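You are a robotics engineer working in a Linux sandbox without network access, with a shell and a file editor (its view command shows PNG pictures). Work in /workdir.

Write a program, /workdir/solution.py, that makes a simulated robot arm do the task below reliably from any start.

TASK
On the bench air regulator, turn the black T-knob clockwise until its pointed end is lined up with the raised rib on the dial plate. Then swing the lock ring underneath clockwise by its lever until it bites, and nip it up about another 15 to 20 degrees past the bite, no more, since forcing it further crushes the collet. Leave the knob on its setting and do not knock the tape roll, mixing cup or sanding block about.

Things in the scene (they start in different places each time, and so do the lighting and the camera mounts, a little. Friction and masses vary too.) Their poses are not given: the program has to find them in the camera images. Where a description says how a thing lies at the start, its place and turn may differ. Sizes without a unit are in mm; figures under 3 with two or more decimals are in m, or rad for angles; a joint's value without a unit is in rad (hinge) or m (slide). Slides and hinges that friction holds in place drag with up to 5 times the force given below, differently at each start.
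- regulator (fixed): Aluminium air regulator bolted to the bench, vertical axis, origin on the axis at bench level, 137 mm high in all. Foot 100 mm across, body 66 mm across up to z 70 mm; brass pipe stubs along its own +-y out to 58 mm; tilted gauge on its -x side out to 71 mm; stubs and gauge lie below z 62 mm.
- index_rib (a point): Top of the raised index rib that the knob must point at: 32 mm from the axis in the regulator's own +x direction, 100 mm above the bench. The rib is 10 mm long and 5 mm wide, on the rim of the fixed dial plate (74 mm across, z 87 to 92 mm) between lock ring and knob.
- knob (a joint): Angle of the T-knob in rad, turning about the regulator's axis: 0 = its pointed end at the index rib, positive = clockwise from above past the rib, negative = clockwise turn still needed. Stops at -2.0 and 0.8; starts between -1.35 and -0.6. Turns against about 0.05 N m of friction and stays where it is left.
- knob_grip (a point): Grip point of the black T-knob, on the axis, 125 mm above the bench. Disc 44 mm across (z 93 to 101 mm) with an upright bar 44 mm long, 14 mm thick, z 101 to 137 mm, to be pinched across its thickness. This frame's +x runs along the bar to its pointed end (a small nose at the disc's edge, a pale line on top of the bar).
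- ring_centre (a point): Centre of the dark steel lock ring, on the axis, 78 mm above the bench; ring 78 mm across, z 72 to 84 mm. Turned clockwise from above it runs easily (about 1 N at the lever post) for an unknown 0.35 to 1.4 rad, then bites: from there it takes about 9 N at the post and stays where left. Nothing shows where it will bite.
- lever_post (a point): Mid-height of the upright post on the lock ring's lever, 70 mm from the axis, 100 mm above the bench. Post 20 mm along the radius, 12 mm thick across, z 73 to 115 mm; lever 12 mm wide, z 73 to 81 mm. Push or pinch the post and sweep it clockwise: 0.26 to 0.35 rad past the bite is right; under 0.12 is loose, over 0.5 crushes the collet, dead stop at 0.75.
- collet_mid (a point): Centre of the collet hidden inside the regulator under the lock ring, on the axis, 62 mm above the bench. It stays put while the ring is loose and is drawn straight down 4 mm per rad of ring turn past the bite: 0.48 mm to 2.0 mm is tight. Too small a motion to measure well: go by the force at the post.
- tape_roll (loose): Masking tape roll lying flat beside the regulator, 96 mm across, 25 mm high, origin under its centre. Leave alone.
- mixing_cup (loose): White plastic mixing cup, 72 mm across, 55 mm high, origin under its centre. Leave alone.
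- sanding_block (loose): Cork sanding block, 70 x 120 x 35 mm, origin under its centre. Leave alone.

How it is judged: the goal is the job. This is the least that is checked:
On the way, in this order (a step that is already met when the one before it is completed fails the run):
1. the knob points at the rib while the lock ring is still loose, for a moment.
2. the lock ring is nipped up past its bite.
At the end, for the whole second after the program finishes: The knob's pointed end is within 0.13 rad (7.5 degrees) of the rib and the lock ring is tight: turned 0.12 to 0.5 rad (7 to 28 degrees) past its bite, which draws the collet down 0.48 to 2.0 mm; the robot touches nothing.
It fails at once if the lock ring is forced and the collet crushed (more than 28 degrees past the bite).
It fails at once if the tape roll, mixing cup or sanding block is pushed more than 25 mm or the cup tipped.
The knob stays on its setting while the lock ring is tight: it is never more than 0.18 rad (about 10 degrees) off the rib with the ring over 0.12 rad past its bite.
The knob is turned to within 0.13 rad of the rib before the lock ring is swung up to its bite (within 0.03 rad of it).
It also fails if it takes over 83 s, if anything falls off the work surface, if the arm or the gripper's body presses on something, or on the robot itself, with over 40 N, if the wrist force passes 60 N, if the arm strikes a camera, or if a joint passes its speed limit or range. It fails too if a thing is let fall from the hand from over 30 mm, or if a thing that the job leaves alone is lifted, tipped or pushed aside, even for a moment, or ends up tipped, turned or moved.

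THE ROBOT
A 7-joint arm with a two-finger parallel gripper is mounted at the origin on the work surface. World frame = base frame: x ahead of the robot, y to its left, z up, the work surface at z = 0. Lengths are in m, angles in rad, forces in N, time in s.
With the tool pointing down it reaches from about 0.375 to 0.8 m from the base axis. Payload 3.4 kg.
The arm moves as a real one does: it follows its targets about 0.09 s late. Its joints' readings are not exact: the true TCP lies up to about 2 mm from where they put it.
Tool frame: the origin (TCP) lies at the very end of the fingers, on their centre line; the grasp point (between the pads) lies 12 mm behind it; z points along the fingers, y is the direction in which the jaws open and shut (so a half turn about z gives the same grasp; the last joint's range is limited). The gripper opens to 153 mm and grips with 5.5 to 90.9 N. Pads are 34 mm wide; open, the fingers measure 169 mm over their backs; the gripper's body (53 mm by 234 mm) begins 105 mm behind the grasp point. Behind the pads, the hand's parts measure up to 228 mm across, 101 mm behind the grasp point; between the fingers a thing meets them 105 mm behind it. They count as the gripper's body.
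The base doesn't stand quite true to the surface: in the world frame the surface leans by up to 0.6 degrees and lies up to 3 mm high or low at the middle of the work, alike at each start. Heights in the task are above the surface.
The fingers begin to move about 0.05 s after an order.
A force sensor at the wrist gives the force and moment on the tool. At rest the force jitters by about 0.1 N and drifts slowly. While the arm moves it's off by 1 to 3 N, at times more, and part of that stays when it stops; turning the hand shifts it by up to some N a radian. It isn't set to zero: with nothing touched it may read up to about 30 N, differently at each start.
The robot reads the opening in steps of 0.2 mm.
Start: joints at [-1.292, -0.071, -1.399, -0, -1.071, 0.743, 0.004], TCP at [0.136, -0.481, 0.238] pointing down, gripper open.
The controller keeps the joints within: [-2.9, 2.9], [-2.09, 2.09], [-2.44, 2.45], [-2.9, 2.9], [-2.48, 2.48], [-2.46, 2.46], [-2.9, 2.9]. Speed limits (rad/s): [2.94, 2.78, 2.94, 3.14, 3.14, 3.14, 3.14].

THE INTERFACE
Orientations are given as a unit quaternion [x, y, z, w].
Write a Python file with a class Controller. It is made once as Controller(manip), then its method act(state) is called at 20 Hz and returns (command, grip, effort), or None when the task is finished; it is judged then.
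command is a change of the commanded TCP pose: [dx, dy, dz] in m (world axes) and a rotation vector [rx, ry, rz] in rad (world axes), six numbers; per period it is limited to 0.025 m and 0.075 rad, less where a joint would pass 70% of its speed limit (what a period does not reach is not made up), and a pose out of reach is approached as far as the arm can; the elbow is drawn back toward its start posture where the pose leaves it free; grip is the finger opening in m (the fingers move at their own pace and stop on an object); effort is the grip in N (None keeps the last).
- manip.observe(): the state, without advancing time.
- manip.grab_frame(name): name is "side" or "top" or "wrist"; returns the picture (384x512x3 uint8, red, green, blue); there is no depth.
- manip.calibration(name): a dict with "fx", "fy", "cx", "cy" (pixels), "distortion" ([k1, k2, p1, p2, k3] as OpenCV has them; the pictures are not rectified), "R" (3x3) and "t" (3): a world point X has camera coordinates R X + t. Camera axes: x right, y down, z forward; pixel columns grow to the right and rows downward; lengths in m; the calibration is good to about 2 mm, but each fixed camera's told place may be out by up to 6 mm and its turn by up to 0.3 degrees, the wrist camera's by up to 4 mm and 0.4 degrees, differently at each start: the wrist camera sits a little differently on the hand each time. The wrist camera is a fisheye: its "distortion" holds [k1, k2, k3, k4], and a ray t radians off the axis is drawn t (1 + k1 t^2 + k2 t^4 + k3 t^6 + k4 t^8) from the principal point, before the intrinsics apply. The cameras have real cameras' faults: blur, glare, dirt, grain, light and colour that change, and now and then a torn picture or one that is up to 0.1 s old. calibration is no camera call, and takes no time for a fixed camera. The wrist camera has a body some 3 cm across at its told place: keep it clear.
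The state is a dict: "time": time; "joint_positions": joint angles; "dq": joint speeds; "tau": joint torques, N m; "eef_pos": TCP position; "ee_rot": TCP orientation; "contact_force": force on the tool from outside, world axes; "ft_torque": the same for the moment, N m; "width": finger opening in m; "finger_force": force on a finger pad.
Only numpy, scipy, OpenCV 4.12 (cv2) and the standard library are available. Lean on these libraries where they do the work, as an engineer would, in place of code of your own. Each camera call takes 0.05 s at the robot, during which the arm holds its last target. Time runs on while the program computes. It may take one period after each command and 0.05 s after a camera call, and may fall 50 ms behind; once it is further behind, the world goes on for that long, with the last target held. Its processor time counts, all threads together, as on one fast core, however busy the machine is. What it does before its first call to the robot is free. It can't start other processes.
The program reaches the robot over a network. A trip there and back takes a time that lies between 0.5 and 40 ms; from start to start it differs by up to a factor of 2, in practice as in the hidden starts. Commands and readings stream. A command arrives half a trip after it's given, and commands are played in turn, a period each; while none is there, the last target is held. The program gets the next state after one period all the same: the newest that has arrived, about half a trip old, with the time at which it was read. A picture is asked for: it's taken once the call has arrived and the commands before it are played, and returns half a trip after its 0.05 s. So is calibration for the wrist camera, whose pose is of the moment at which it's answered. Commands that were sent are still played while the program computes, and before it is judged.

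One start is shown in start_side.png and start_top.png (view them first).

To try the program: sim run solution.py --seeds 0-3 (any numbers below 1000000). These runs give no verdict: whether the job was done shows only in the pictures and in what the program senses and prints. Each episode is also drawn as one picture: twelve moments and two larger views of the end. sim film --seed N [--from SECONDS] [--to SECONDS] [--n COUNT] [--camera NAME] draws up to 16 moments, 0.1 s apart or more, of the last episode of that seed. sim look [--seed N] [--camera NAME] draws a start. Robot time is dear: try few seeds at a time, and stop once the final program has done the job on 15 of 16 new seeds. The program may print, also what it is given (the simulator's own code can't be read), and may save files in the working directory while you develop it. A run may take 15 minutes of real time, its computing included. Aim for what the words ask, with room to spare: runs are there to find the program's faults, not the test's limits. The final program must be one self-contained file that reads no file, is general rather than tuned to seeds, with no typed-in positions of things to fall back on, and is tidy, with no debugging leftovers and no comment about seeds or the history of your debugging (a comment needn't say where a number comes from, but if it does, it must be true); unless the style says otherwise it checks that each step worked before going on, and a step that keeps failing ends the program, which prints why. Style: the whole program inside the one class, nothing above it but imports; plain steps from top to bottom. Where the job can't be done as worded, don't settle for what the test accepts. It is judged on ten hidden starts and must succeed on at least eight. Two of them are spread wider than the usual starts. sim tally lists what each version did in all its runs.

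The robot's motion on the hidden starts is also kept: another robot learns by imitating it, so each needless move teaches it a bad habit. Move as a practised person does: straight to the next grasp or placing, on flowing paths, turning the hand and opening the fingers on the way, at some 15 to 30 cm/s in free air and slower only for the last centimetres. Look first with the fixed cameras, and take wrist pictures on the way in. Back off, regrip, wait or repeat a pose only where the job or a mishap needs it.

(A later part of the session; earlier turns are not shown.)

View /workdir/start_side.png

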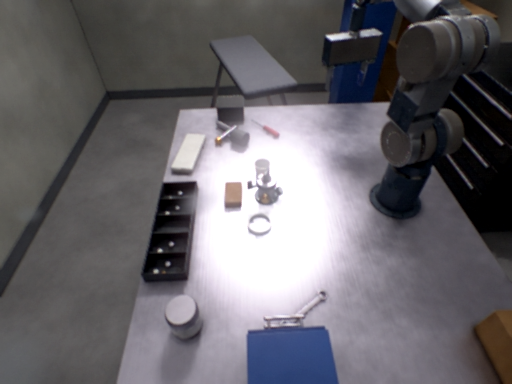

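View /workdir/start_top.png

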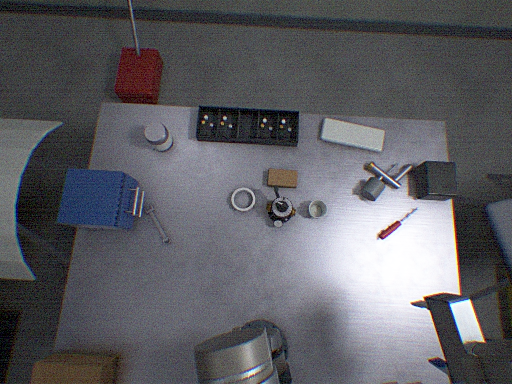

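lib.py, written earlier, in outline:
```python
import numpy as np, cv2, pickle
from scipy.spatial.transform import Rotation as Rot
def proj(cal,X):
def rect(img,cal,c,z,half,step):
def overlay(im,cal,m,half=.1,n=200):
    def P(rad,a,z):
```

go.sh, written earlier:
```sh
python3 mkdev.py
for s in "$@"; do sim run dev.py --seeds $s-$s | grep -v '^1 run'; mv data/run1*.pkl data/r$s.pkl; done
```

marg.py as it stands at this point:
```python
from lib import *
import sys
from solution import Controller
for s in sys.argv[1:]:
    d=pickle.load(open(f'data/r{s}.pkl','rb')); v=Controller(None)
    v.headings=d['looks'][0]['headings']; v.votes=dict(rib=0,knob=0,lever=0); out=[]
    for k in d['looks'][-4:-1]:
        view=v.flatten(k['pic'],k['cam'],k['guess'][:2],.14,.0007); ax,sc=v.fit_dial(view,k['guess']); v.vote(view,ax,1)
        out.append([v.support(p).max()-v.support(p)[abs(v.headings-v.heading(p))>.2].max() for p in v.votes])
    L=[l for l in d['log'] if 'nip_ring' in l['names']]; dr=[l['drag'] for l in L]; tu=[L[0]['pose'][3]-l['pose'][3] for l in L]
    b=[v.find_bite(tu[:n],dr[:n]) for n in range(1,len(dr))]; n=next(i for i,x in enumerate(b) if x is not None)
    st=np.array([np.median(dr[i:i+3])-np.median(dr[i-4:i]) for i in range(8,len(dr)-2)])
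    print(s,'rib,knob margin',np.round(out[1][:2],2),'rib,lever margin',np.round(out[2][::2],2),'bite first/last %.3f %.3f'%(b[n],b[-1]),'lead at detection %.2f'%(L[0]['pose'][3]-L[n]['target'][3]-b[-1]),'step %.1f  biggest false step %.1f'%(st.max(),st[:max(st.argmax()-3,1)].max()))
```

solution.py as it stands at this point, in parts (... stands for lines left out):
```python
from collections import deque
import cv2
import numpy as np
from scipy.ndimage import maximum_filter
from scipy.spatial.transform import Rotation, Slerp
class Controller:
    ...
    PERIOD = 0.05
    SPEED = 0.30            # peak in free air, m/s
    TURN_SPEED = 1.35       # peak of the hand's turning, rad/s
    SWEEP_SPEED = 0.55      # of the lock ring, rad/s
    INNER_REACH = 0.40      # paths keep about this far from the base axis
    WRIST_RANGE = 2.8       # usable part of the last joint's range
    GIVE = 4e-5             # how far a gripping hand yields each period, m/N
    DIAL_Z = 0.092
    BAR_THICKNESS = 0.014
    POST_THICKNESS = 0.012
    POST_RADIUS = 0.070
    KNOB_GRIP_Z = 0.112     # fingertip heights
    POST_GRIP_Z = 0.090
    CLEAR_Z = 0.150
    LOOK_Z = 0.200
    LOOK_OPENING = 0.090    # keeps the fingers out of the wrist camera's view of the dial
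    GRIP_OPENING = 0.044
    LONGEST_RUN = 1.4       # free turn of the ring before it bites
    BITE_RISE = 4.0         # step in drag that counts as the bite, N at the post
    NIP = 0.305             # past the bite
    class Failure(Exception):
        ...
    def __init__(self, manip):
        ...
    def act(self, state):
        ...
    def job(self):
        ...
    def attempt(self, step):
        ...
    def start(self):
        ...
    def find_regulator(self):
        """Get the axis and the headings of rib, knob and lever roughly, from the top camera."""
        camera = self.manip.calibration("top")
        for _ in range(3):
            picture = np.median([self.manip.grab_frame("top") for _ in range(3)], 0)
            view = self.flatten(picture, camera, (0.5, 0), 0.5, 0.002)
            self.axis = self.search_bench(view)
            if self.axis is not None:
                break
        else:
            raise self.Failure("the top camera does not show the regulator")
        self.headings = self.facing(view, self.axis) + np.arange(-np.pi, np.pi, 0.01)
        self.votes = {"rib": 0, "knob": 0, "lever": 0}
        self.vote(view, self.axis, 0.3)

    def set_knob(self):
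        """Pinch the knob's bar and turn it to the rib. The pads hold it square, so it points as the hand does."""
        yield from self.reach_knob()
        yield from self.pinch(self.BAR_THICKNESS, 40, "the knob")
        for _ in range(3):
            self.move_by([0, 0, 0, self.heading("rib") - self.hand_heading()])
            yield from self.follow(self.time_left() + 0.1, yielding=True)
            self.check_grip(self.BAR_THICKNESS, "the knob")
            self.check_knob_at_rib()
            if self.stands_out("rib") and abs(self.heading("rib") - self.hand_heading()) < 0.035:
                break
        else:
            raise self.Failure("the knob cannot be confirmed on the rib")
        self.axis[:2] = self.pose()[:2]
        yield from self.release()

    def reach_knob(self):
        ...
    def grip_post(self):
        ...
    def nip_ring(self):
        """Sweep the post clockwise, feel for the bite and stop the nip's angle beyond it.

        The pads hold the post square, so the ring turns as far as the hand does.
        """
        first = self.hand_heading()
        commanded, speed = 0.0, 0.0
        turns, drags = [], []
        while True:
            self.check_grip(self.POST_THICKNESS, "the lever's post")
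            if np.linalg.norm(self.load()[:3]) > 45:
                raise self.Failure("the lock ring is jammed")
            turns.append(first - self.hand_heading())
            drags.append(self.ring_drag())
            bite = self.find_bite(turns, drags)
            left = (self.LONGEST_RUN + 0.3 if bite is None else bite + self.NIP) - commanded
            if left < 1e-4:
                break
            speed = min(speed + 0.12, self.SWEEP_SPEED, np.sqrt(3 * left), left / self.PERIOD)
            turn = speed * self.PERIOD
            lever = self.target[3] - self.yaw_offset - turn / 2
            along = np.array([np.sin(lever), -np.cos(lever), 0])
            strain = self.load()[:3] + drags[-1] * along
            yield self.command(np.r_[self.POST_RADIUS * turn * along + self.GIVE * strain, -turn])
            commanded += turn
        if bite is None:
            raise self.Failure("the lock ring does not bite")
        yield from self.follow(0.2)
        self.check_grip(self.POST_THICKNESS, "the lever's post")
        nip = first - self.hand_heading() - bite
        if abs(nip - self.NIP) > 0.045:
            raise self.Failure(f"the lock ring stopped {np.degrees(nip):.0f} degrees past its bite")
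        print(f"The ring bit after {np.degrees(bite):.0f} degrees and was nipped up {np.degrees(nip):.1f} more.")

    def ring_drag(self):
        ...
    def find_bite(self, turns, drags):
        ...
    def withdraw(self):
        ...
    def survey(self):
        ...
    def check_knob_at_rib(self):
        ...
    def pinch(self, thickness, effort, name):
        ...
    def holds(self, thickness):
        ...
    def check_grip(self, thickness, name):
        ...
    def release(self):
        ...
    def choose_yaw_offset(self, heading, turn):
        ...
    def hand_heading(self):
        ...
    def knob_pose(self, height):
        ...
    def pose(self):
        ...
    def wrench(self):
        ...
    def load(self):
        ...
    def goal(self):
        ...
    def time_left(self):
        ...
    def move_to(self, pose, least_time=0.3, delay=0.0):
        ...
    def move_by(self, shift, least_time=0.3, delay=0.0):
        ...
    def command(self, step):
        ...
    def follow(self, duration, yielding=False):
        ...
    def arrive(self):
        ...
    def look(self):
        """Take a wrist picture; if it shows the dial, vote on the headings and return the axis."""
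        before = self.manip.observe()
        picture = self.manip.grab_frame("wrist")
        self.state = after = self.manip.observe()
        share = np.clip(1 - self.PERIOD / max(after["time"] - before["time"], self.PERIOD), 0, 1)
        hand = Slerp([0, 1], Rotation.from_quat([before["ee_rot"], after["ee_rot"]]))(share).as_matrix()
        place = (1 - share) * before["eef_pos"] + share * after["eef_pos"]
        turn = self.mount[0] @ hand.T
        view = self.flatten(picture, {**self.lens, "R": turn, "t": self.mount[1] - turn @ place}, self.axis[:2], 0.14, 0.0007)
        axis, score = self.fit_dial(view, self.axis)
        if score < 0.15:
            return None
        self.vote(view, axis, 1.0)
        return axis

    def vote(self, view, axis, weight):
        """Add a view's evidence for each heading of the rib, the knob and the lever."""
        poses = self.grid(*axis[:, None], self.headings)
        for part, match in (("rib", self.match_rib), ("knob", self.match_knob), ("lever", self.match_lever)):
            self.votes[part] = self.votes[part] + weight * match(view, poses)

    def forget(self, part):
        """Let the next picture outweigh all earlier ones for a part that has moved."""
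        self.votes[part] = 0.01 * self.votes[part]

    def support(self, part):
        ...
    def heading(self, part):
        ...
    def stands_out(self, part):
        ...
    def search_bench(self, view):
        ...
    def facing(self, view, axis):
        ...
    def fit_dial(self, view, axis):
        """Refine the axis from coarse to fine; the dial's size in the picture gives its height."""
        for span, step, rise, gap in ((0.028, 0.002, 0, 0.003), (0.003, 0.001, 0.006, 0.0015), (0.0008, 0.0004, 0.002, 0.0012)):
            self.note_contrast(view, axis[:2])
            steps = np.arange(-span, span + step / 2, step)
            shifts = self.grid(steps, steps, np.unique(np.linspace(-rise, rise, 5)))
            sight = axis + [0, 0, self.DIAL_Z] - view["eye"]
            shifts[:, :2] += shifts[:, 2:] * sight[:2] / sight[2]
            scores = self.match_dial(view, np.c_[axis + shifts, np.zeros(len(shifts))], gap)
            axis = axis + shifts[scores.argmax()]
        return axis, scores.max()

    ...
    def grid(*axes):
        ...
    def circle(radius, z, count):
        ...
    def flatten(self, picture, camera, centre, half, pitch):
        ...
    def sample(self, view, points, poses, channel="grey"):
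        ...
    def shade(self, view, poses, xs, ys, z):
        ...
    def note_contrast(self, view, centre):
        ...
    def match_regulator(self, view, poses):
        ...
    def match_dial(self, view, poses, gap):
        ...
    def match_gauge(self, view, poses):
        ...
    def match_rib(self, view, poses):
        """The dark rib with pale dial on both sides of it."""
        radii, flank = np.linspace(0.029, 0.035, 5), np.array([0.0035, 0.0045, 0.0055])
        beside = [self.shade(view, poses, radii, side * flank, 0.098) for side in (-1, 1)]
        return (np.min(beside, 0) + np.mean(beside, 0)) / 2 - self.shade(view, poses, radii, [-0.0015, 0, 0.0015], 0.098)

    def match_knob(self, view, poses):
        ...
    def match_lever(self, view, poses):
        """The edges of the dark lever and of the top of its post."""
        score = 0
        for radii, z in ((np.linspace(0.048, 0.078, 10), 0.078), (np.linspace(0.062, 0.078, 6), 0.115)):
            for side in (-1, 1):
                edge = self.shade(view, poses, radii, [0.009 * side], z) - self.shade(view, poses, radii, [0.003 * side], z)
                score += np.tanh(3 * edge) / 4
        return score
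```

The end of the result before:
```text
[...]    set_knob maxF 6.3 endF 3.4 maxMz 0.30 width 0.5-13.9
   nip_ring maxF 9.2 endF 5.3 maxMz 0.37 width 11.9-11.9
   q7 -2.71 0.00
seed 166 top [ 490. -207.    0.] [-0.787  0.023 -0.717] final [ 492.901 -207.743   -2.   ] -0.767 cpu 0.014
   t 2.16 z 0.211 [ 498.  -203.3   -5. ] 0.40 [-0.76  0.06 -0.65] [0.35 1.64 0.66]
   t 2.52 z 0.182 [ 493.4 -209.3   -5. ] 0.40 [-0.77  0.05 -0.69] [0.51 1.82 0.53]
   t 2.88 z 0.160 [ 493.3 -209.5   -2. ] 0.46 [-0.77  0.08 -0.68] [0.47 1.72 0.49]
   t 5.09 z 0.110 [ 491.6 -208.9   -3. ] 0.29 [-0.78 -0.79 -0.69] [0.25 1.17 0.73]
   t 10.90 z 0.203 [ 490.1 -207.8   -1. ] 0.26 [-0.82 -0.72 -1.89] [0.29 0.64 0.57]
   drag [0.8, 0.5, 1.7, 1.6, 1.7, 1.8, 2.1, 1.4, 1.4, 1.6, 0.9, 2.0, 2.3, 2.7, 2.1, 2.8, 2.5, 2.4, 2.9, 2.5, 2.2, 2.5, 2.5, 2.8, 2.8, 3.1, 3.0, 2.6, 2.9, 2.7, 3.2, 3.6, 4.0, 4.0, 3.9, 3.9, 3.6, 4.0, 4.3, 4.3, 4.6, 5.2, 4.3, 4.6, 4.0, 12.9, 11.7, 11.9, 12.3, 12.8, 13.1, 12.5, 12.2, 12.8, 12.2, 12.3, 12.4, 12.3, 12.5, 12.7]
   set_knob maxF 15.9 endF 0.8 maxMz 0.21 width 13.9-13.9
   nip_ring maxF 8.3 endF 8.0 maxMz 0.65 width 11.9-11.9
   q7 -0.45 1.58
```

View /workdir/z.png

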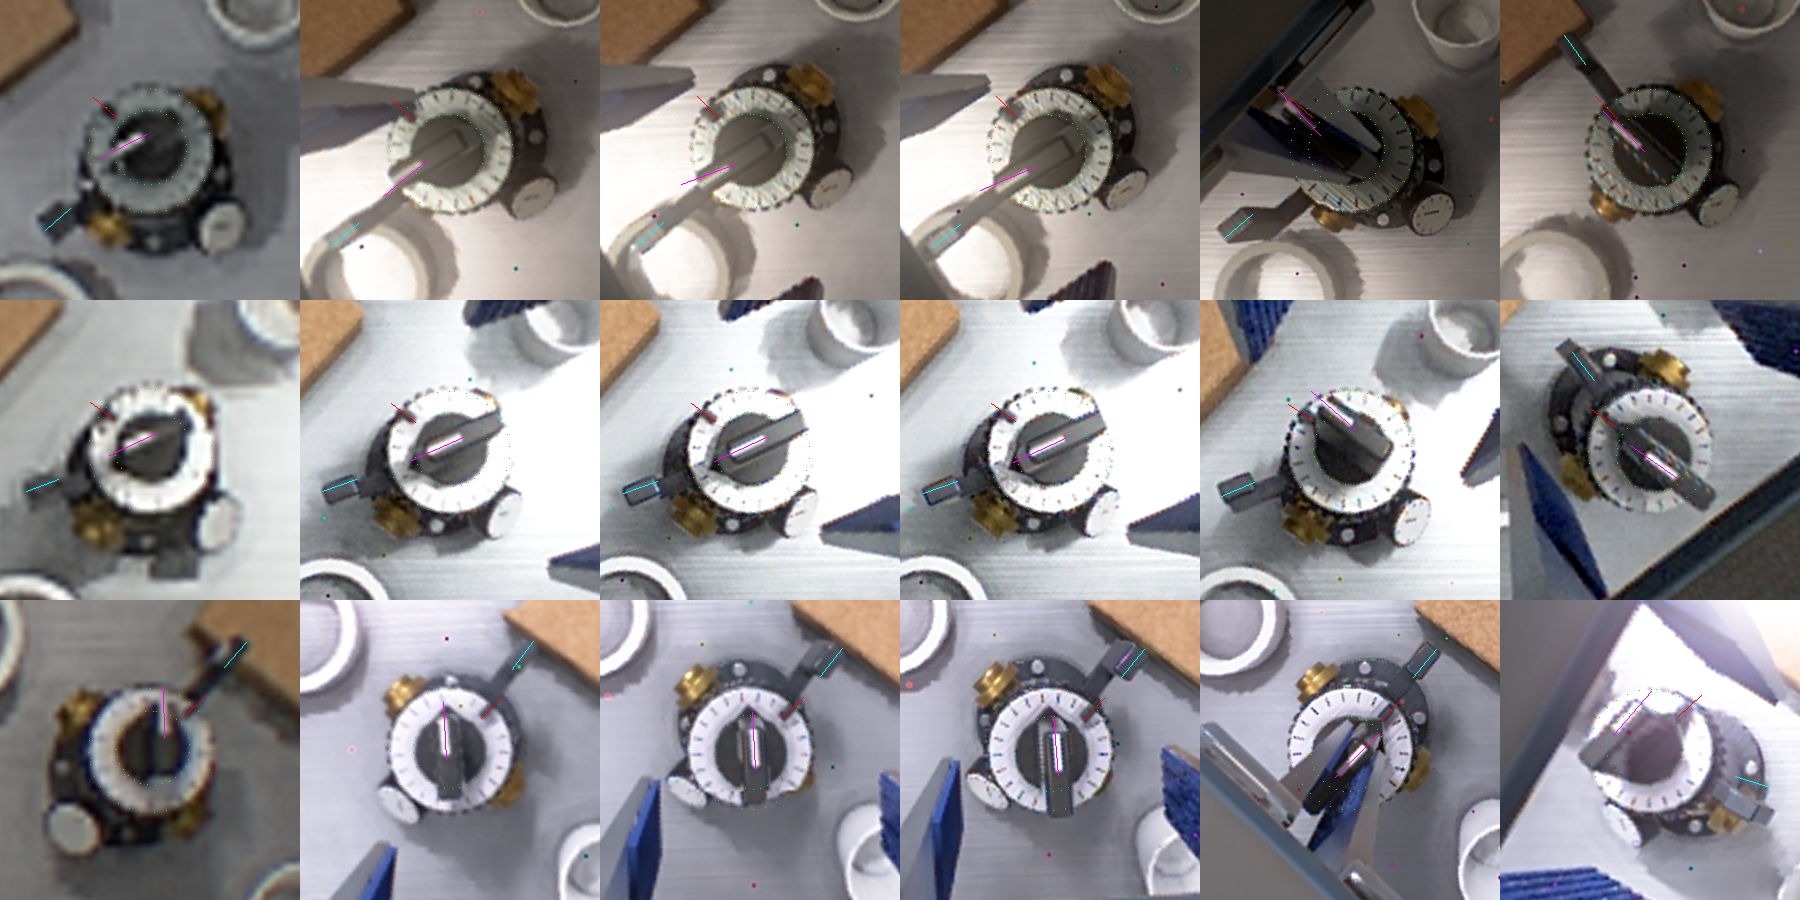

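```bash
cd /workdir; python3 - <<'E'
s=open('solution.py').read()
def rep(a,b):
    global s
    assert s.count(a)==1,a
    s=s.replace(a,b)
rep('''        for part, match in (("rib", self.match_rib), ("knob", self.match_knob), ("lever", self.match_lever)):
            self.votes[part] = self.votes[part] + weight * match(view, poses)
''','''        self.votes["knob"] += weight * self.match_knob(view, poses)
        self.votes["lever"] += weight * self.match_lever(view, poses)
        fingers_hide_rib = self.opening == 0 and np.cos(self.yaw_offset) > 0
        if not fingers_hide_rib:
            self.votes["rib"] += weight * self.match_rib(view, poses)
''')
rep('''self.votes = {"rib": 0, "knob": 0, "lever": 0}''','''self.votes = {part: np.zeros_like(self.headings) for part in ("rib", "knob", "lever")}''')
rep('self.votes[part] = 0.01 * self.votes[part]','self.votes[part] *= 0.01')
rep('''        self.axis[:2] = self.pose()[:2]
''','''        print(f"The knob is {np.degrees(abs(self.heading('rib') - self.hand_heading())):.1f} degrees from the rib.")
        self.axis[:2] = self.pose()[:2]  # the grip has centred the hand on the axis
''')
rep('''        print(f"The ring bit after {np.degrees(bite):.0f} degrees and was nipped up {np.degrees(nip):.1f} more.")
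''','''        rise = np.median(drags[-8:]) - np.median([drag for turn, drag in zip(turns, drags) if turn < bite][-5:])
        print(f"The ring bit after {np.degrees(bite):.0f} degrees, dragging {rise:.1f} N more, "
              f"and was nipped up by {np.degrees(nip):.1f} degrees.")
''')
rep('''        for span, step, rise, gap in ((0.028, 0.002, 0, 0.003), (0.003, 0.001, 0.006, 0.0015), (0.0008, 0.0004, 0.002, 0.0012)):
''','''        stages = (0.028, 0.002, 0, 0.003), (0.003, 0.001, 0.006, 0.0015), (0.0008, 0.0004, 0.002, 0.0012)
        for span, step, rise, gap in stages:
''')
rep('''        view = self.flatten(picture, {**self.lens, "R": turn, "t": self.mount[1] - turn @ place}, self.axis[:2], 0.14, 0.0007)
''','''        camera = {**self.lens, "R": turn, "t": self.mount[1] - turn @ place}
        view = self.flatten(picture, camera, self.axis[:2], 0.14, 0.0007)
''')
rep('''        share = np.clip(1 - self.PERIOD''','''        # The picture dates from the start of the camera call's 0.05 s.
        share = np.clip(1 - self.PERIOD''')
rep('''        return (np.min(beside, 0) + np.mean(beside, 0)) / 2 - self.shade(view, poses, radii, [-0.0015, 0, 0.0015], 0.098)
''','''        rib = self.shade(view, poses, radii, [-0.0015, 0, 0.0015], 0.098)
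        return (np.min(beside, 0) + np.mean(beside, 0)) / 2 - rib
''')
rep('''                edge = self.shade(view, poses, radii, [0.009 * side], z) - self.shade(view, poses, radii, [0.003 * side], z)
                score += np.tanh(3 * edge) / 4
''','''                outside, inside = (self.shade(view, poses, radii, [side * y], z) for y in (0.009, 0.003))
                score += np.tanh(3 * (outside - inside)) / 4
''')
rep('''            view = self.flatten(picture, camera, (0.5, 0), 0.5, 0.002)
''','''            view = self.flatten(picture, camera, (0.5, 0), 0.5, 0.002)  # the whole bench ahead of the robot
''')
rep('''            strain = self.load()[:3] + drags[-1] * along
''','''            strain = self.load()[:3] + drags[-1] * along  # the force that is not spent on turning the ring
''')
open('solution.py','w').write(s)
E
awk 'length>120{print FILENAME": "FNR}' solution.py; sed -n 1,345p solution.py; sim run solution.py --seeds 5000-5007
```

```text
from collections import deque

import cv2
import numpy as np
from scipy.ndimage import maximum_filter
from scipy.spatial.transform import Rotation, Slerp


class Controller:
    """Sets the regulator's T-knob to the index rib, then nips up the lock ring.

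    A pose is (x, y, z, yaw), with the tool pointing down. A heading is a
    direction from the regulator's axis in the world frame; clockwise lowers it.
    """

    PERIOD = 0.05
    SPEED = 0.30            # peak in free air, m/s
    TURN_SPEED = 1.35       # peak of the hand's turning, rad/s
    SWEEP_SPEED = 0.55      # of the lock ring, rad/s
    INNER_REACH = 0.40      # paths keep about this far from the base axis
    WRIST_RANGE = 2.8       # usable part of the last joint's range
    GIVE = 4e-5             # how far a gripping hand yields each period, m/N

    DIAL_Z = 0.092
    BAR_THICKNESS = 0.014
    POST_THICKNESS = 0.012
    POST_RADIUS = 0.070
    KNOB_GRIP_Z = 0.112     # fingertip heights
    POST_GRIP_Z = 0.090
    CLEAR_Z = 0.150
    LOOK_Z = 0.200
    LOOK_OPENING = 0.090    # keeps the fingers out of the wrist camera's view of the dial
    GRIP_OPENING = 0.044

    LONGEST_RUN = 1.4       # free turn of the ring before it bites
    BITE_RISE = 4.0         # step in drag that counts as the bite, N at the post
    NIP = 0.305             # past the bite

    class Failure(Exception):
        """A step did not work; the message says why."""

    def __init__(self, manip):
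        self.manip = manip
        self.steps = self.job()

    def act(self, state):
        self.state = state
        return next(self.steps, None)

    # ------------------------------------------------------------------ the job

    def job(self):
        self.start()
        try:
            self.find_regulator()
            yield from self.attempt(self.set_knob)
            yield from self.attempt(self.grip_post)
            yield from self.nip_ring()
            yield from self.withdraw()
            self.check_knob_at_rib()
            print("Done: the knob is on the rib and the lock ring is nipped up.")
        except self.Failure as failure:
            print(f"Stopped: {failure}.")
            yield from self.withdraw()

    def attempt(self, step):
        """Run a step; after a mishap let go, look afresh and try again, three times in all."""
        for _ in range(2):
            try:
                return (yield from step())
            except self.Failure as failure:
                print(f"Trying again: {failure}.")
                yield from self.withdraw()
                yield from self.survey()
        yield from step()

    def start(self):
        """Take over the arm where it stands and note how the wrist camera sits on the hand."""
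        hand = Rotation.from_quat(self.state["ee_rot"]).as_matrix()
        self.target = np.r_[self.state["eef_pos"], np.arctan2(hand[1, 0], hand[0, 0])]
        self.plan = np.zeros((0, 4))
        self.opening, self.effort = self.LOOK_OPENING, 20
        self.wrenches = deque([self.wrench()], maxlen=3)
        self.zero = self.wrench()
        self.lens = self.manip.calibration("wrist")
        self.mount = self.lens["R"] @ hand, self.lens["R"] @ self.state["eef_pos"] + self.lens["t"]

    def find_regulator(self):
        """Get the axis and the headings of rib, knob and lever roughly, from the top camera."""
        camera = self.manip.calibration("top")
        for _ in range(3):
            picture = np.median([self.manip.grab_frame("top") for _ in range(3)], 0)
            view = self.flatten(picture, camera, (0.5, 0), 0.5, 0.002)  # the whole bench ahead of the robot
            self.axis = self.search_bench(view)
            if self.axis is not None:
                break
        else:
            raise self.Failure("the top camera does not show the regulator")
        self.headings = self.facing(view, self.axis) + np.arange(-np.pi, np.pi, 0.01)
        self.votes = {part: np.zeros_like(self.headings) for part in ("rib", "knob", "lever")}
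        self.vote(view, self.axis, 0.3)

    def set_knob(self):
        """Pinch the knob's bar and turn it to the rib. The pads hold it square, so it points as the hand does."""
        yield from self.reach_knob()
        yield from self.pinch(self.BAR_THICKNESS, 40, "the knob")
        for _ in range(3):
            self.move_by([0, 0, 0, self.heading("rib") - self.hand_heading()])
            yield from self.follow(self.time_left() + 0.1, yielding=True)
            self.check_grip(self.BAR_THICKNESS, "the knob")
            self.check_knob_at_rib()
            if self.stands_out("rib") and abs(self.heading("rib") - self.hand_heading()) < 0.035:
                break
        else:
            raise self.Failure("the knob cannot be confirmed on the rib")
        print(f"The knob is {np.degrees(abs(self.heading('rib') - self.hand_heading())):.1f} degrees from the rib.")
        self.axis[:2] = self.pose()[:2]  # the grip has centred the hand on the axis
        yield from self.release()

    def reach_knob(self):
        """Fly to the knob, correcting the aim from wrist pictures, and come down astride its bar."""
        self.choose_yaw_offset(self.heading("knob"), self.heading("knob") - self.heading("rib"))
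        self.opening = self.LOOK_OPENING
        hover = self.CLEAR_Z + 0.01
        travel = self.move_to(self.knob_pose(self.goal()[2] - self.axis[2]))
        self.move_to(self.knob_pose(hover), 1.3, delay=max(travel - 0.9, 0))
        yield from self.follow(travel - 0.35)
        earlier = []
        for _ in range(8):
            axis = self.look()
            if axis is not None:
                self.axis = axis
                self.move_to(self.knob_pose(hover), 0.5)
                confirmed = any(np.linalg.norm((axis - other)[:2]) < 0.003 for other in earlier)
                if confirmed and self.stands_out("knob"):
                    break
                earlier.append(axis)
            yield from self.follow(0.3)
        else:
            raise self.Failure("the wrist camera gives no clear view of the knob")
        self.opening = self.GRIP_OPENING
        self.move_to(self.knob_pose(self.KNOB_GRIP_Z), 0.9)
        yield from self.arrive()

    def grip_post(self):
        """Hop over the knob, come down astride the lever's post and pinch it."""
        if not self.stands_out("lever"):
            raise self.Failure("the cameras do not show the lever clearly")
        lever = self.heading("lever")
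        self.choose_yaw_offset(lever, self.LONGEST_RUN + self.NIP + 0.1)
        self.opening = self.GRIP_OPENING
        post = self.axis[:2] + self.POST_RADIUS * np.array([np.cos(lever), np.sin(lever)])
        self.move_by([0, 0, self.axis[2] + self.CLEAR_Z - self.goal()[2], 0], 0.45)
        travel = self.move_to([*post, self.goal()[2], lever + self.yaw_offset], 0.7, delay=0.25)
        self.move_by([0, 0, self.POST_GRIP_Z - self.CLEAR_Z, 0], 0.7, delay=travel)
        yield from self.arrive()
        yield from self.pinch(self.POST_THICKNESS, 70, "the lever's post")

    def nip_ring(self):
        """Sweep the post clockwise, feel for the bite and stop the nip's angle beyond it.

        The pads hold the post square, so the ring turns as far as the hand does.
        """
        first = self.hand_heading()
        commanded, speed = 0.0, 0.0
        turns, drags = [], []
        while True:
            self.check_grip(self.POST_THICKNESS, "the lever's post")
            if np.linalg.norm(self.load()[:3]) > 45:
                raise self.Failure("the lock ring is jammed")
            turns.append(first - self.hand_heading())
            drags.append(self.ring_drag())
            bite = self.find_bite(turns, drags)
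            left = (self.LONGEST_RUN + 0.3 if bite is None else bite + self.NIP) - commanded
            if left < 1e-4:
                break
            speed = min(speed + 0.12, self.SWEEP_SPEED, np.sqrt(3 * left), left / self.PERIOD)
            turn = speed * self.PERIOD
            lever = self.target[3] - self.yaw_offset - turn / 2
            along = np.array([np.sin(lever), -np.cos(lever), 0])
            strain = self.load()[:3] + drags[-1] * along  # the force that is not spent on turning the ring
            yield self.command(np.r_[self.POST_RADIUS * turn * along + self.GIVE * strain, -turn])
            commanded += turn
        if bite is None:
            raise self.Failure("the lock ring does not bite")
        yield from self.follow(0.2)
        self.check_grip(self.POST_THICKNESS, "the lever's post")
        nip = first - self.hand_heading() - bite
        if abs(nip - self.NIP) > 0.045:
            raise self.Failure(f"the lock ring stopped {np.degrees(nip):.0f} degrees past its bite")
        rise = np.median(drags[-8:]) - np.median([drag for turn, drag in zip(turns, drags) if turn < bite][-5:])
        print(f"The ring bit after {np.degrees(bite):.0f} degrees, dragging {rise:.1f} N more, "
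              f"and was nipped up by {np.degrees(nip):.1f} degrees.")

    def ring_drag(self):
        """The ring's resistance in N at the post; a pinch carries it partly as force, partly as moment."""
        lever, load = self.hand_heading(), self.load()
        return np.cos(lever) * load[1] - np.sin(lever) * load[0] + load[5] / self.POST_RADIUS

    def find_bite(self, turns, drags):
        """The turn at which the drag stepped up and stayed up; None while the ring runs loose.

        Only neighbouring readings are compared, since the sensor's zero drifts as the hand turns.
        """
        steps = [(np.mean(drags[i:i + 6]) - np.mean(drags[i - 4:i]), i) for i in range(8, len(drags) - 2)
                 if np.median(drags[i:i + 6]) - np.median(drags[i - 4:i]) > self.BITE_RISE]
        if not steps:
            return None
        i = max(steps)[1]
        return (turns[i - 1] + turns[i]) / 2

    def withdraw(self):
        """Let go and rise clear of the regulator."""
        yield from self.release()
        self.move_by([0, 0, max(self.LOOK_Z - self.goal()[2], 0), 0], 0.7)
        yield from self.follow(0.4)
        self.opening = self.LOOK_OPENING
        yield from self.follow(self.time_left() + 0.1)

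    def survey(self):
        """From above the knob, see where a mishap has left the knob and the lever."""
        self.move_to([*self.axis[:2], *self.goal()[2:]], 0.6)
        yield from self.follow(self.time_left() + 0.15)
        self.forget("knob")
        self.forget("lever")
        self.look()
        self.look()

    def check_knob_at_rib(self):
        """Fail if a fresh picture shows the knob's pointed end plainly away from the rib."""
        self.forget("knob")
        self.look()
        if self.stands_out("knob") and abs(self.heading("knob") - self.heading("rib")) > 0.25:
            raise self.Failure("the knob's pointed end is not at the rib")

    # ------------------------------------------------------------------ the hand

    def pinch(self, thickness, effort, name):
        """Close on a part, yielding so that the hand centres on it."""
        self.zero = np.mean(self.wrenches, 0)
        self.opening, self.effort = 0.0, effort
        for _ in range(20):
            yield from self.follow(self.PERIOD)
            if self.holds(thickness):
                break
        self.check_grip(thickness, name)

    def holds(self, thickness):
        """Whether the pads lie flat and firm on a part of this thickness."""
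        return abs(self.state["width"] - thickness) < 0.0015 and self.state["finger_force"] > self.effort / 2

    def check_grip(self, thickness, name):
        if not self.holds(thickness):
            raise self.Failure(f"no square grip on {name} (opening {1000 * self.state['width']:.1f} mm)")

    def release(self):
        """Drop any planned motion and open the fingers, taking the spring out of the arm as they part."""
        self.plan = np.zeros((0, 4))
        if self.opening == 0:
            self.opening = self.GRIP_OPENING
            self.move_by([*(self.pose() - self.target)[:3], 0], 0.2)
            yield from self.follow(0.15)

    def choose_yaw_offset(self, heading, turn):
        """Choose the tool's yaw less the part's heading so that the last joint has room for a clockwise turn.

        Odd half turns come first: they put the wrist camera on the part's outer side.
        """
        here = self.pose()
        swing = np.arctan2(self.axis[1], self.axis[0]) - np.arctan2(here[1], here[0])
        for offset in np.pi * np.array([1, -1, 3, 0, 2, -2]):
            wrist = self.state["joint_positions"][6] + swing + here[3] - heading - offset
            if -self.WRIST_RANGE < wrist < self.WRIST_RANGE - turn:
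                self.yaw_offset = offset
                return
        raise self.Failure("the wrist has no room for the turn")

    def hand_heading(self):
        """The heading of a part that lies square between the pads."""
        return self.pose()[3] - self.yaw_offset

    def knob_pose(self, height):
        return np.r_[self.axis + [0, 0, height], self.heading("knob") + self.yaw_offset]

    # ------------------------------------------------------------------ motion

    def pose(self):
        """The measured pose, its yaw unwrapped to lie near the commanded one."""
        x_axis = Rotation.from_quat(self.state["ee_rot"]).apply([1, 0, 0])
        yaw = self.target[3] + np.angle((x_axis[0] + 1j * x_axis[1]) * np.exp(-1j * self.target[3]))
        return np.r_[self.state["eef_pos"], yaw]

    def wrench(self):
        return np.r_[self.state["contact_force"], self.state["ft_torque"]]

    def load(self):
        return self.wrench() - self.zero

    def goal(self):
        return self.target + self.plan.sum(0)

    def time_left(self):
        return len(self.plan) * self.PERIOD

    def move_to(self, pose, least_time=0.3, delay=0.0):
        return self.move_by(np.asarray(pose) - self.goal(), least_time, delay)

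    def move_by(self, shift, least_time=0.3, delay=0.0):
        """Lay a smooth move over those already planned, so that they blend. Returns its duration."""
        duration = max(least_time, 1.5 * np.linalg.norm(shift[:3]) / self.SPEED, 1.5 * abs(shift[3]) / self.TURN_SPEED)
        phase = np.linspace(0, 1, int(np.ceil(duration / self.PERIOD)) + 1)[:, None]
        share = phase ** 2 * (3 - 2 * phase)
        path = self.goal() + share * shift
        reach = np.linalg.norm(path[:, :2], axis=1, keepdims=True)
        bow = max(min(self.INNER_REACH, reach[0, 0], reach[-1, 0]) - reach.min(), 0)
        path[:, :2] *= 1 + 4 * share * (1 - share) * bow / reach
        first = round(delay / self.PERIOD)
        last = first + len(path) - 1
        self.plan = np.pad(self.plan, ((0, max(last - len(self.plan), 0)), (0, 0)))
        self.plan[first:last] += np.diff(path, axis=0)
        return duration

    def command(self, step):
        self.target = self.target + step
        self.wrenches.append(self.wrench())
        return [*step[:3], 0, 0, step[3]], self.opening, self.effort

    def follow(self, duration, yielding=False):
        """Play the planned motion for a while; a yielding hand also gives way to the force on it."""
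        for _ in range(round(duration / self.PERIOD)):
            step, self.plan = self.plan[:1].sum(0), self.plan[1:]
            if yielding:
                step[:3] += self.GIVE * self.load()[:3]
            yield self.command(step)

    def arrive(self):
        """Play the plan to its end, watching for a finger landing on something."""
        self.zero = np.mean(self.wrenches, 0)
        for _ in range(len(self.plan) + 12):
            yield from self.follow(self.PERIOD)
            if np.linalg.norm(self.load()[:3]) > 15:
                raise self.Failure("a finger met something on the way down")
            if len(self.plan) < 2 and np.linalg.norm((self.pose() - self.goal())[:3]) < 0.005:
                return
        self.target = self.pose()
seed 5000: ran (11.79 s)
  peaks (forces smoothed over 0.04 s; joint_speed as a share of its limit): {'wrist_N': 13.62, 'joint_speed': 0.41}
  printed:
    The knob is 0.5 degrees from the rib.
    The ring bit after 34 degrees, dragging 7.8 N more, and was nipped up by 17.4 degrees.
    Done: the knob is on the rib and the lock ring is nipped up.
seed 5001: ran (12.24 s)
  peaks (forces smoothed over 0.04 s; joint_speed as a share of its limit): {'wrist_N': 18.42, 'joint_speed': 0.41}
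  printed:
    The knob is 0.0 degrees from the rib.
    The ring bit after 34 degrees, dragging 7.7 N more, and was nipped up by 17.4 degrees.
    Done: the knob is on the rib and the lock ring is nipped up.
seed 5002: ran (12.67 s)
  peaks (forces smoothed over 0.04 s; joint_speed as a share of its limit): {'wrist_N': 11.41, 'joint_speed': 0.41}
  printed:
    The knob is 0.0 degrees from the rib.
    The ring bit after 34 degrees, dragging 7.4 N more, and was nipped up by 17.3 degrees.
    Done: the knob is on the rib and the lock ring is nipped up.
seed 5003: ran (12.0 s)
  peaks (forces smoothed over 0.04 s; joint_speed as a share of its limit): {'wrist_N': 11.95, 'joint_speed': 0.4}
  printed:
    The knob is 0.1 degrees from the rib.
    The ring bit after 66 degrees, dragging 9.0 N more, and was nipped up by 17.5 degrees.
    Done: the knob is on the rib and the lock ring is nipped up.
seed 5004: ran (13.0 s)
  peaks (forces smoothed over 0.04 s; joint_speed as a share of its limit): {'wrist_N': 9.69, 'joint_speed': 0.41}
  printed:
    The knob is 0.6 degrees from the rib.
    The ring bit after 58 degrees, dragging 8.6 N more, and was nipped up by 17.4 degrees.
    Done: the knob is on the rib and the lock ring is nipped up.
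seed 5005: ran (11.4 s)
  peaks (forces smoothed over 0.04 s; joint_speed as a share of its limit): {'wrist_N': 8.56, 'joint_speed': 0.41}
  printed:
    The knob is 1.3 degrees from the rib.
    The ring bit after 26 degrees, dragging 9.2 N more, and was nipped up by 17.4 degrees.
    Done: the knob is on the rib and the lock ring is nipped up.
seed 5006: ran (13.0 s)
  peaks (forces smoothed over 0.04 s; joint_speed as a share of its limit): {'wrist_N': 7.97, 'joint_speed': 0.41}
  printed:
    The knob is 0.1 degrees from the rib.
    The ring bit after 55 degrees, dragging 8.4 N more, and was nipped up by 17.5 degrees.
    Done: the knob is on the rib and the lock ring is nipped up.
seed 5007: ran (12.63 s)
  peaks (forces smoothed over 0.04 s; joint_speed as a share of its limit): {'wrist_N': 20.5, 'joint_speed': 0.42}
  printed:
    The knob is 0.5 degrees from the rib.
    The ring bit after 50 degrees, dragging 7.7 N more, and was nipped up by 17.4 degrees.
    Stopped: the knob's pointed end is not at the rib.
seed 5000 drawn, picture: /workdir/pics/film_30_5000.png
seed 5001 drawn, picture: /workdir/pics/film_30_5001.png
seed 5002 drawn, picture: /workdir/pics/film_30_5002.png
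seed 5003 drawn, picture: /workdir/pics/film_30_5003.png
seed 5004 drawn, picture: /workdir/pics/film_30_5004.png
seed 5005 drawn, picture: /workdir/pics/film_30_5005.png
seed 5006 drawn, picture: /workdir/pics/film_30_5006.png
seed 5007 drawn, picture: /workdir/pics/film_30_5007.png
8 run
```

```bash
cd /workdir; sim film --seed 5007 --camera wrist --from 4 --to 12.5 --n 12; bash go.sh 5007; python3 ana.py 5007
```

View /workdir/z.png

View /workdir/pics/film_30_5007.png

```text
picture: /workdir/pics/part_0_5007.png
seed 5007: ran (12.63 s)
  peaks (forces smoothed over 0.04 s; joint_speed as a share of its limit): {'wrist_N': 20.5, 'joint_speed': 0.42}
  printed:
    The knob is 0.5 degrees from the rib.
    The ring bit after 50 degrees, dragging 7.7 N more, and was nipped up by 17.4 degrees.
    Stopped: the knob's pointed end is not at the rib.
seed 5007 drawn, picture: /workdir/pics/film_31_5007.png
seed 5007 top [ 499. -182.    0.] [-0.316  0.804  0.054] final [ 500.829 -180.188   -3.   ] -0.276 cpu 0.011
Traceback (most recent call last):
  File "/workdir/ana.py", line 11, in <module>
    v.headings=k['headings']; v.votes=dict(rib=0,knob=0,lever=0); v.vote(view,ax,1)
                                                                  ~~~~~~^^^^^^^^^^^
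  File "/workdir/solution.py", line 373, in vote
    fingers_hide_rib = self.opening == 0 and np.cos(self.yaw_offset) > 0
                       ^^^^^^^^^^^^
AttributeError: 'Controller' object has no attribute 'opening'
```

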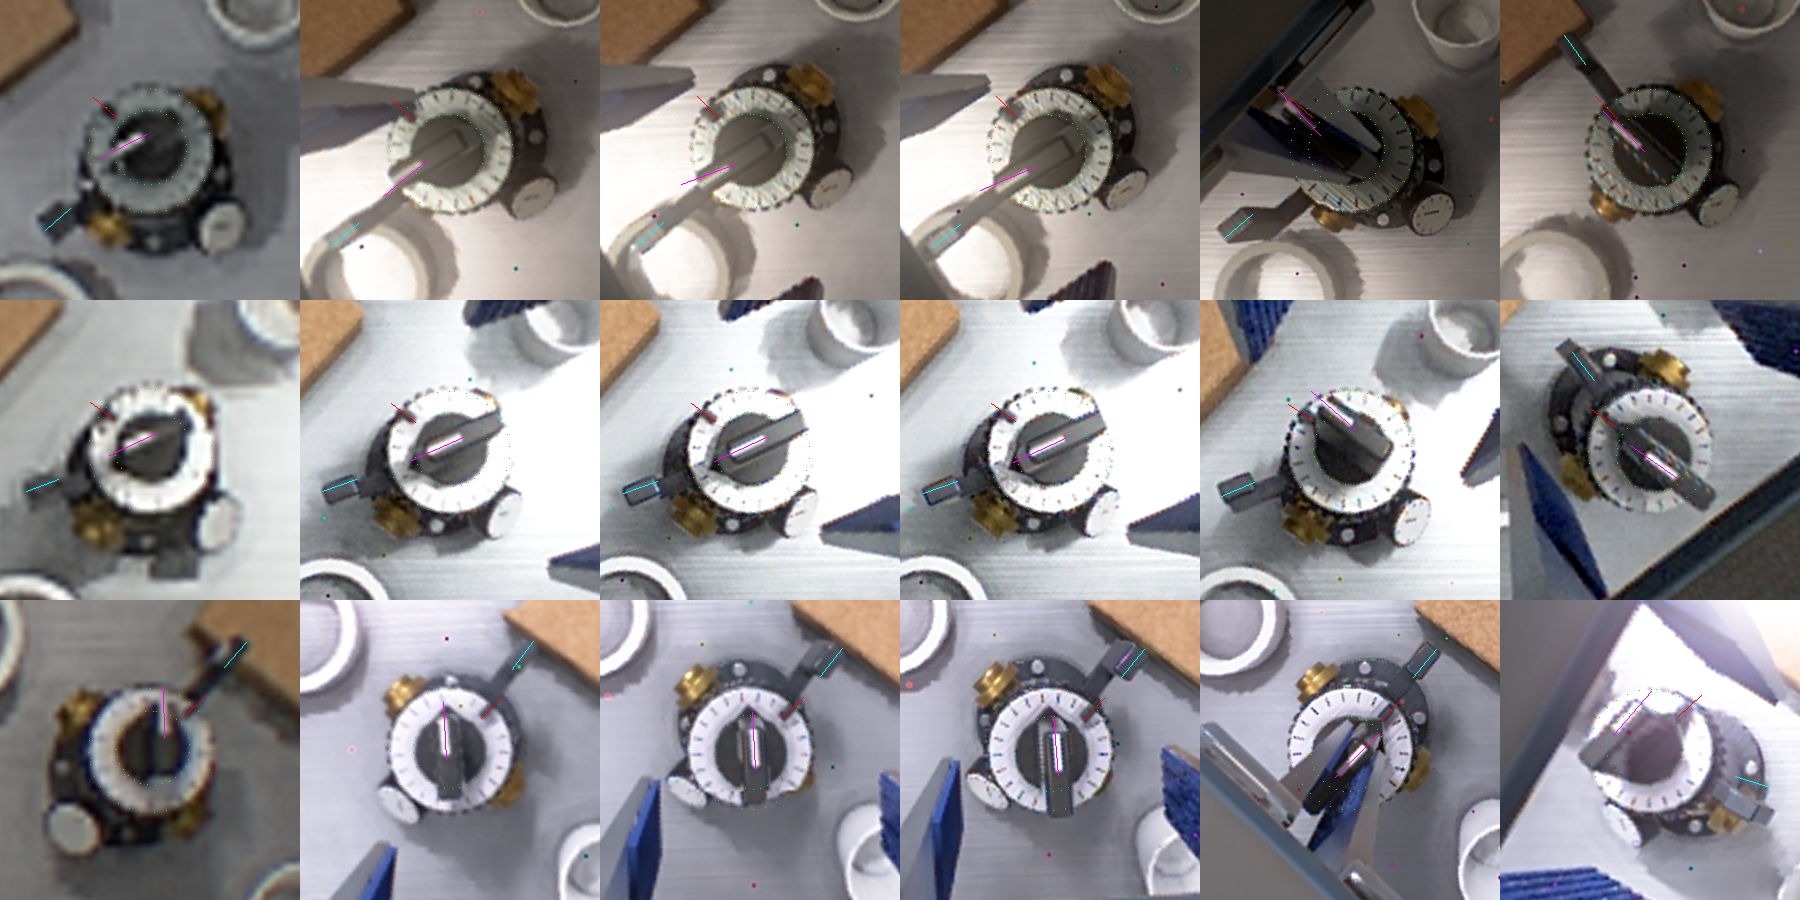

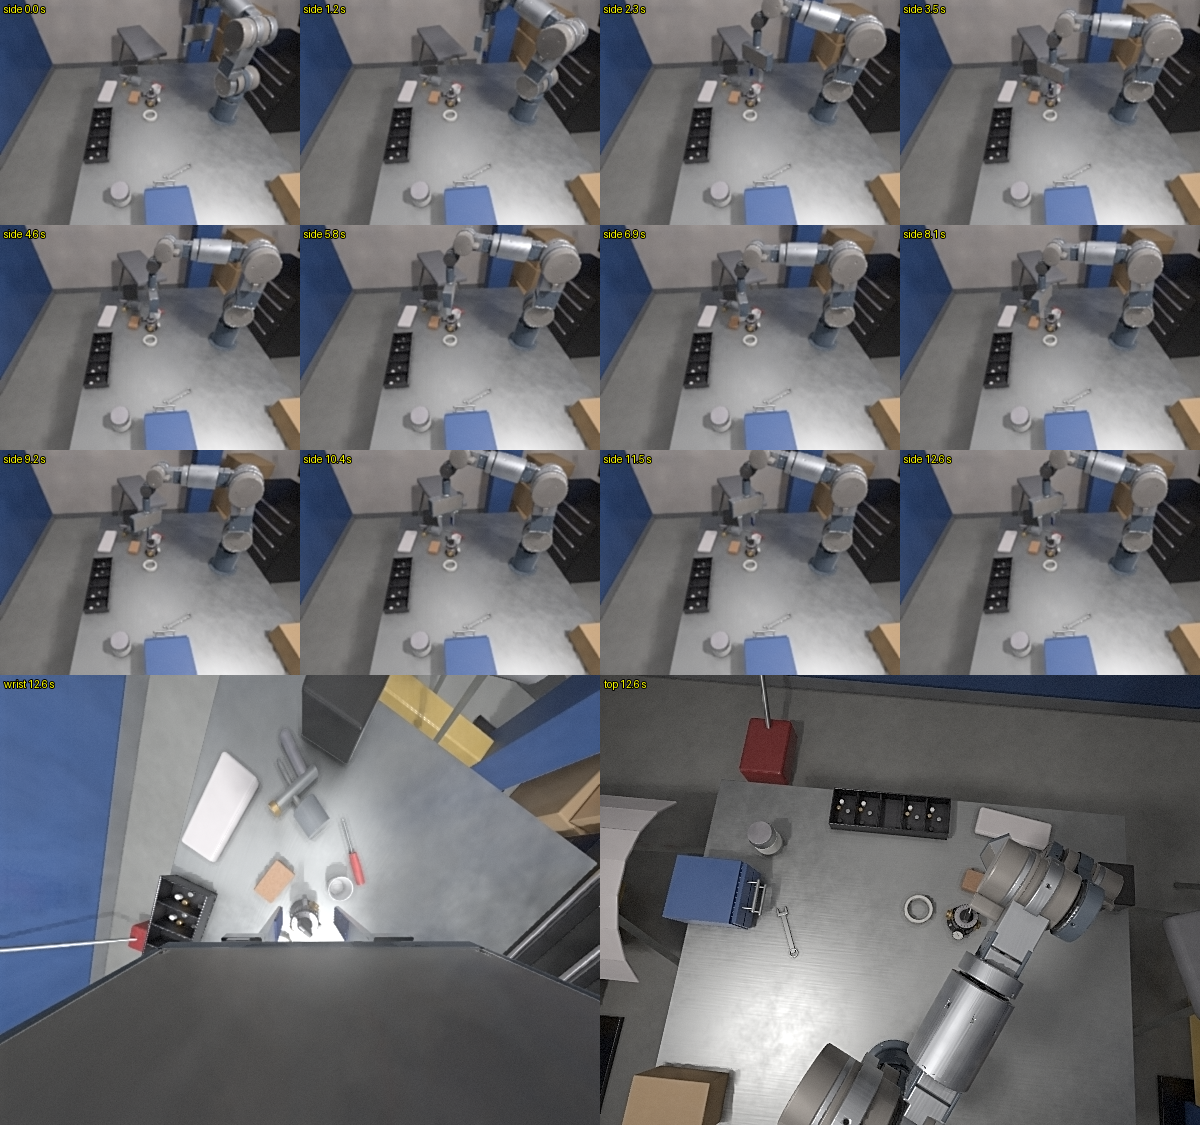

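```bash
cd /workdir; sed -i 's/v=Controller(None)/v=Controller(None); v.opening=1/' ana.py marg.py; python3 ana.py 5007; python3 -c "
from lib import *
d=pickle.load(open('data/r5007.pkl','rb'))
T=[]
for k in d['looks'][-2:]:
    for z in (.101,.137):
        r=rect(k['pic'],k['cam'],k['axis'][:2],z+k['axis'][2],.05,.05/240)[:480,:480].copy(); a=d['rib']
        cv2.line(r,(240,240),(int(240-230*np.sin(a)),int(240-230*np.cos(a))),(255,0,0)); T.append(r)
sheet(T,4,'z2.png')"
```

View /workdir/z2.png

View /workdir/z.png

```text
seed 5007 top [ 499. -182.    0.] [-0.316  0.804  0.054] final [ 500.829 -180.188   -3.   ] -0.276 cpu 0.011
   t 2.27 z 0.211 [ 498.9 -176.5   -1. ] 0.33 [-0.29  0.82  0.06] [0.28 1.15 0.94]
   t 2.63 z 0.185 [ 498.1 -177.9   -3. ] 0.33 [-0.28  0.78  0.08] [0.35 1.1  0.76]
   t 5.10 z 0.110 [ 502.  -176.4   -7. ] 0.18 [-0.27 -0.28  0.1 ] [0.42 0.93 0.97]
   t 10.52 z 0.203 [ 506.1 -178.    -6. ] 0.19 [-0.28 -0.84 -0.84] [0.61 1.02 0.97]
   drag [-0.0, 0.6, 1.1, 0.8, 1.4, 1.1, 1.1, 0.8, 1.0, 1.5, 1.2, 0.9, 0.9, 1.2, 0.3, 1.2, 0.8, 1.1, 1.1, 1.4, 1.2, 0.7, 1.4, 1.6, 0.9, 1.3, 1.5, 1.7, 1.5, 1.8, 1.0, 1.5, 1.6, 1.8, 2.1, 2.1, 9.3, 9.3, 8.9, 10.2, 9.2, 9.6, 9.5, 10.0, 9.7, 9.7, 9.1, 9.2, 8.9, 9.6, 10.2]
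   set_knob maxF 28.5 endF 1.3 maxMz 0.17 width 13.9-13.9
   nip_ring maxF 8.1 endF 7.4 maxMz 0.50 width 11.9-11.9
   q7 -1.14 0.67
```

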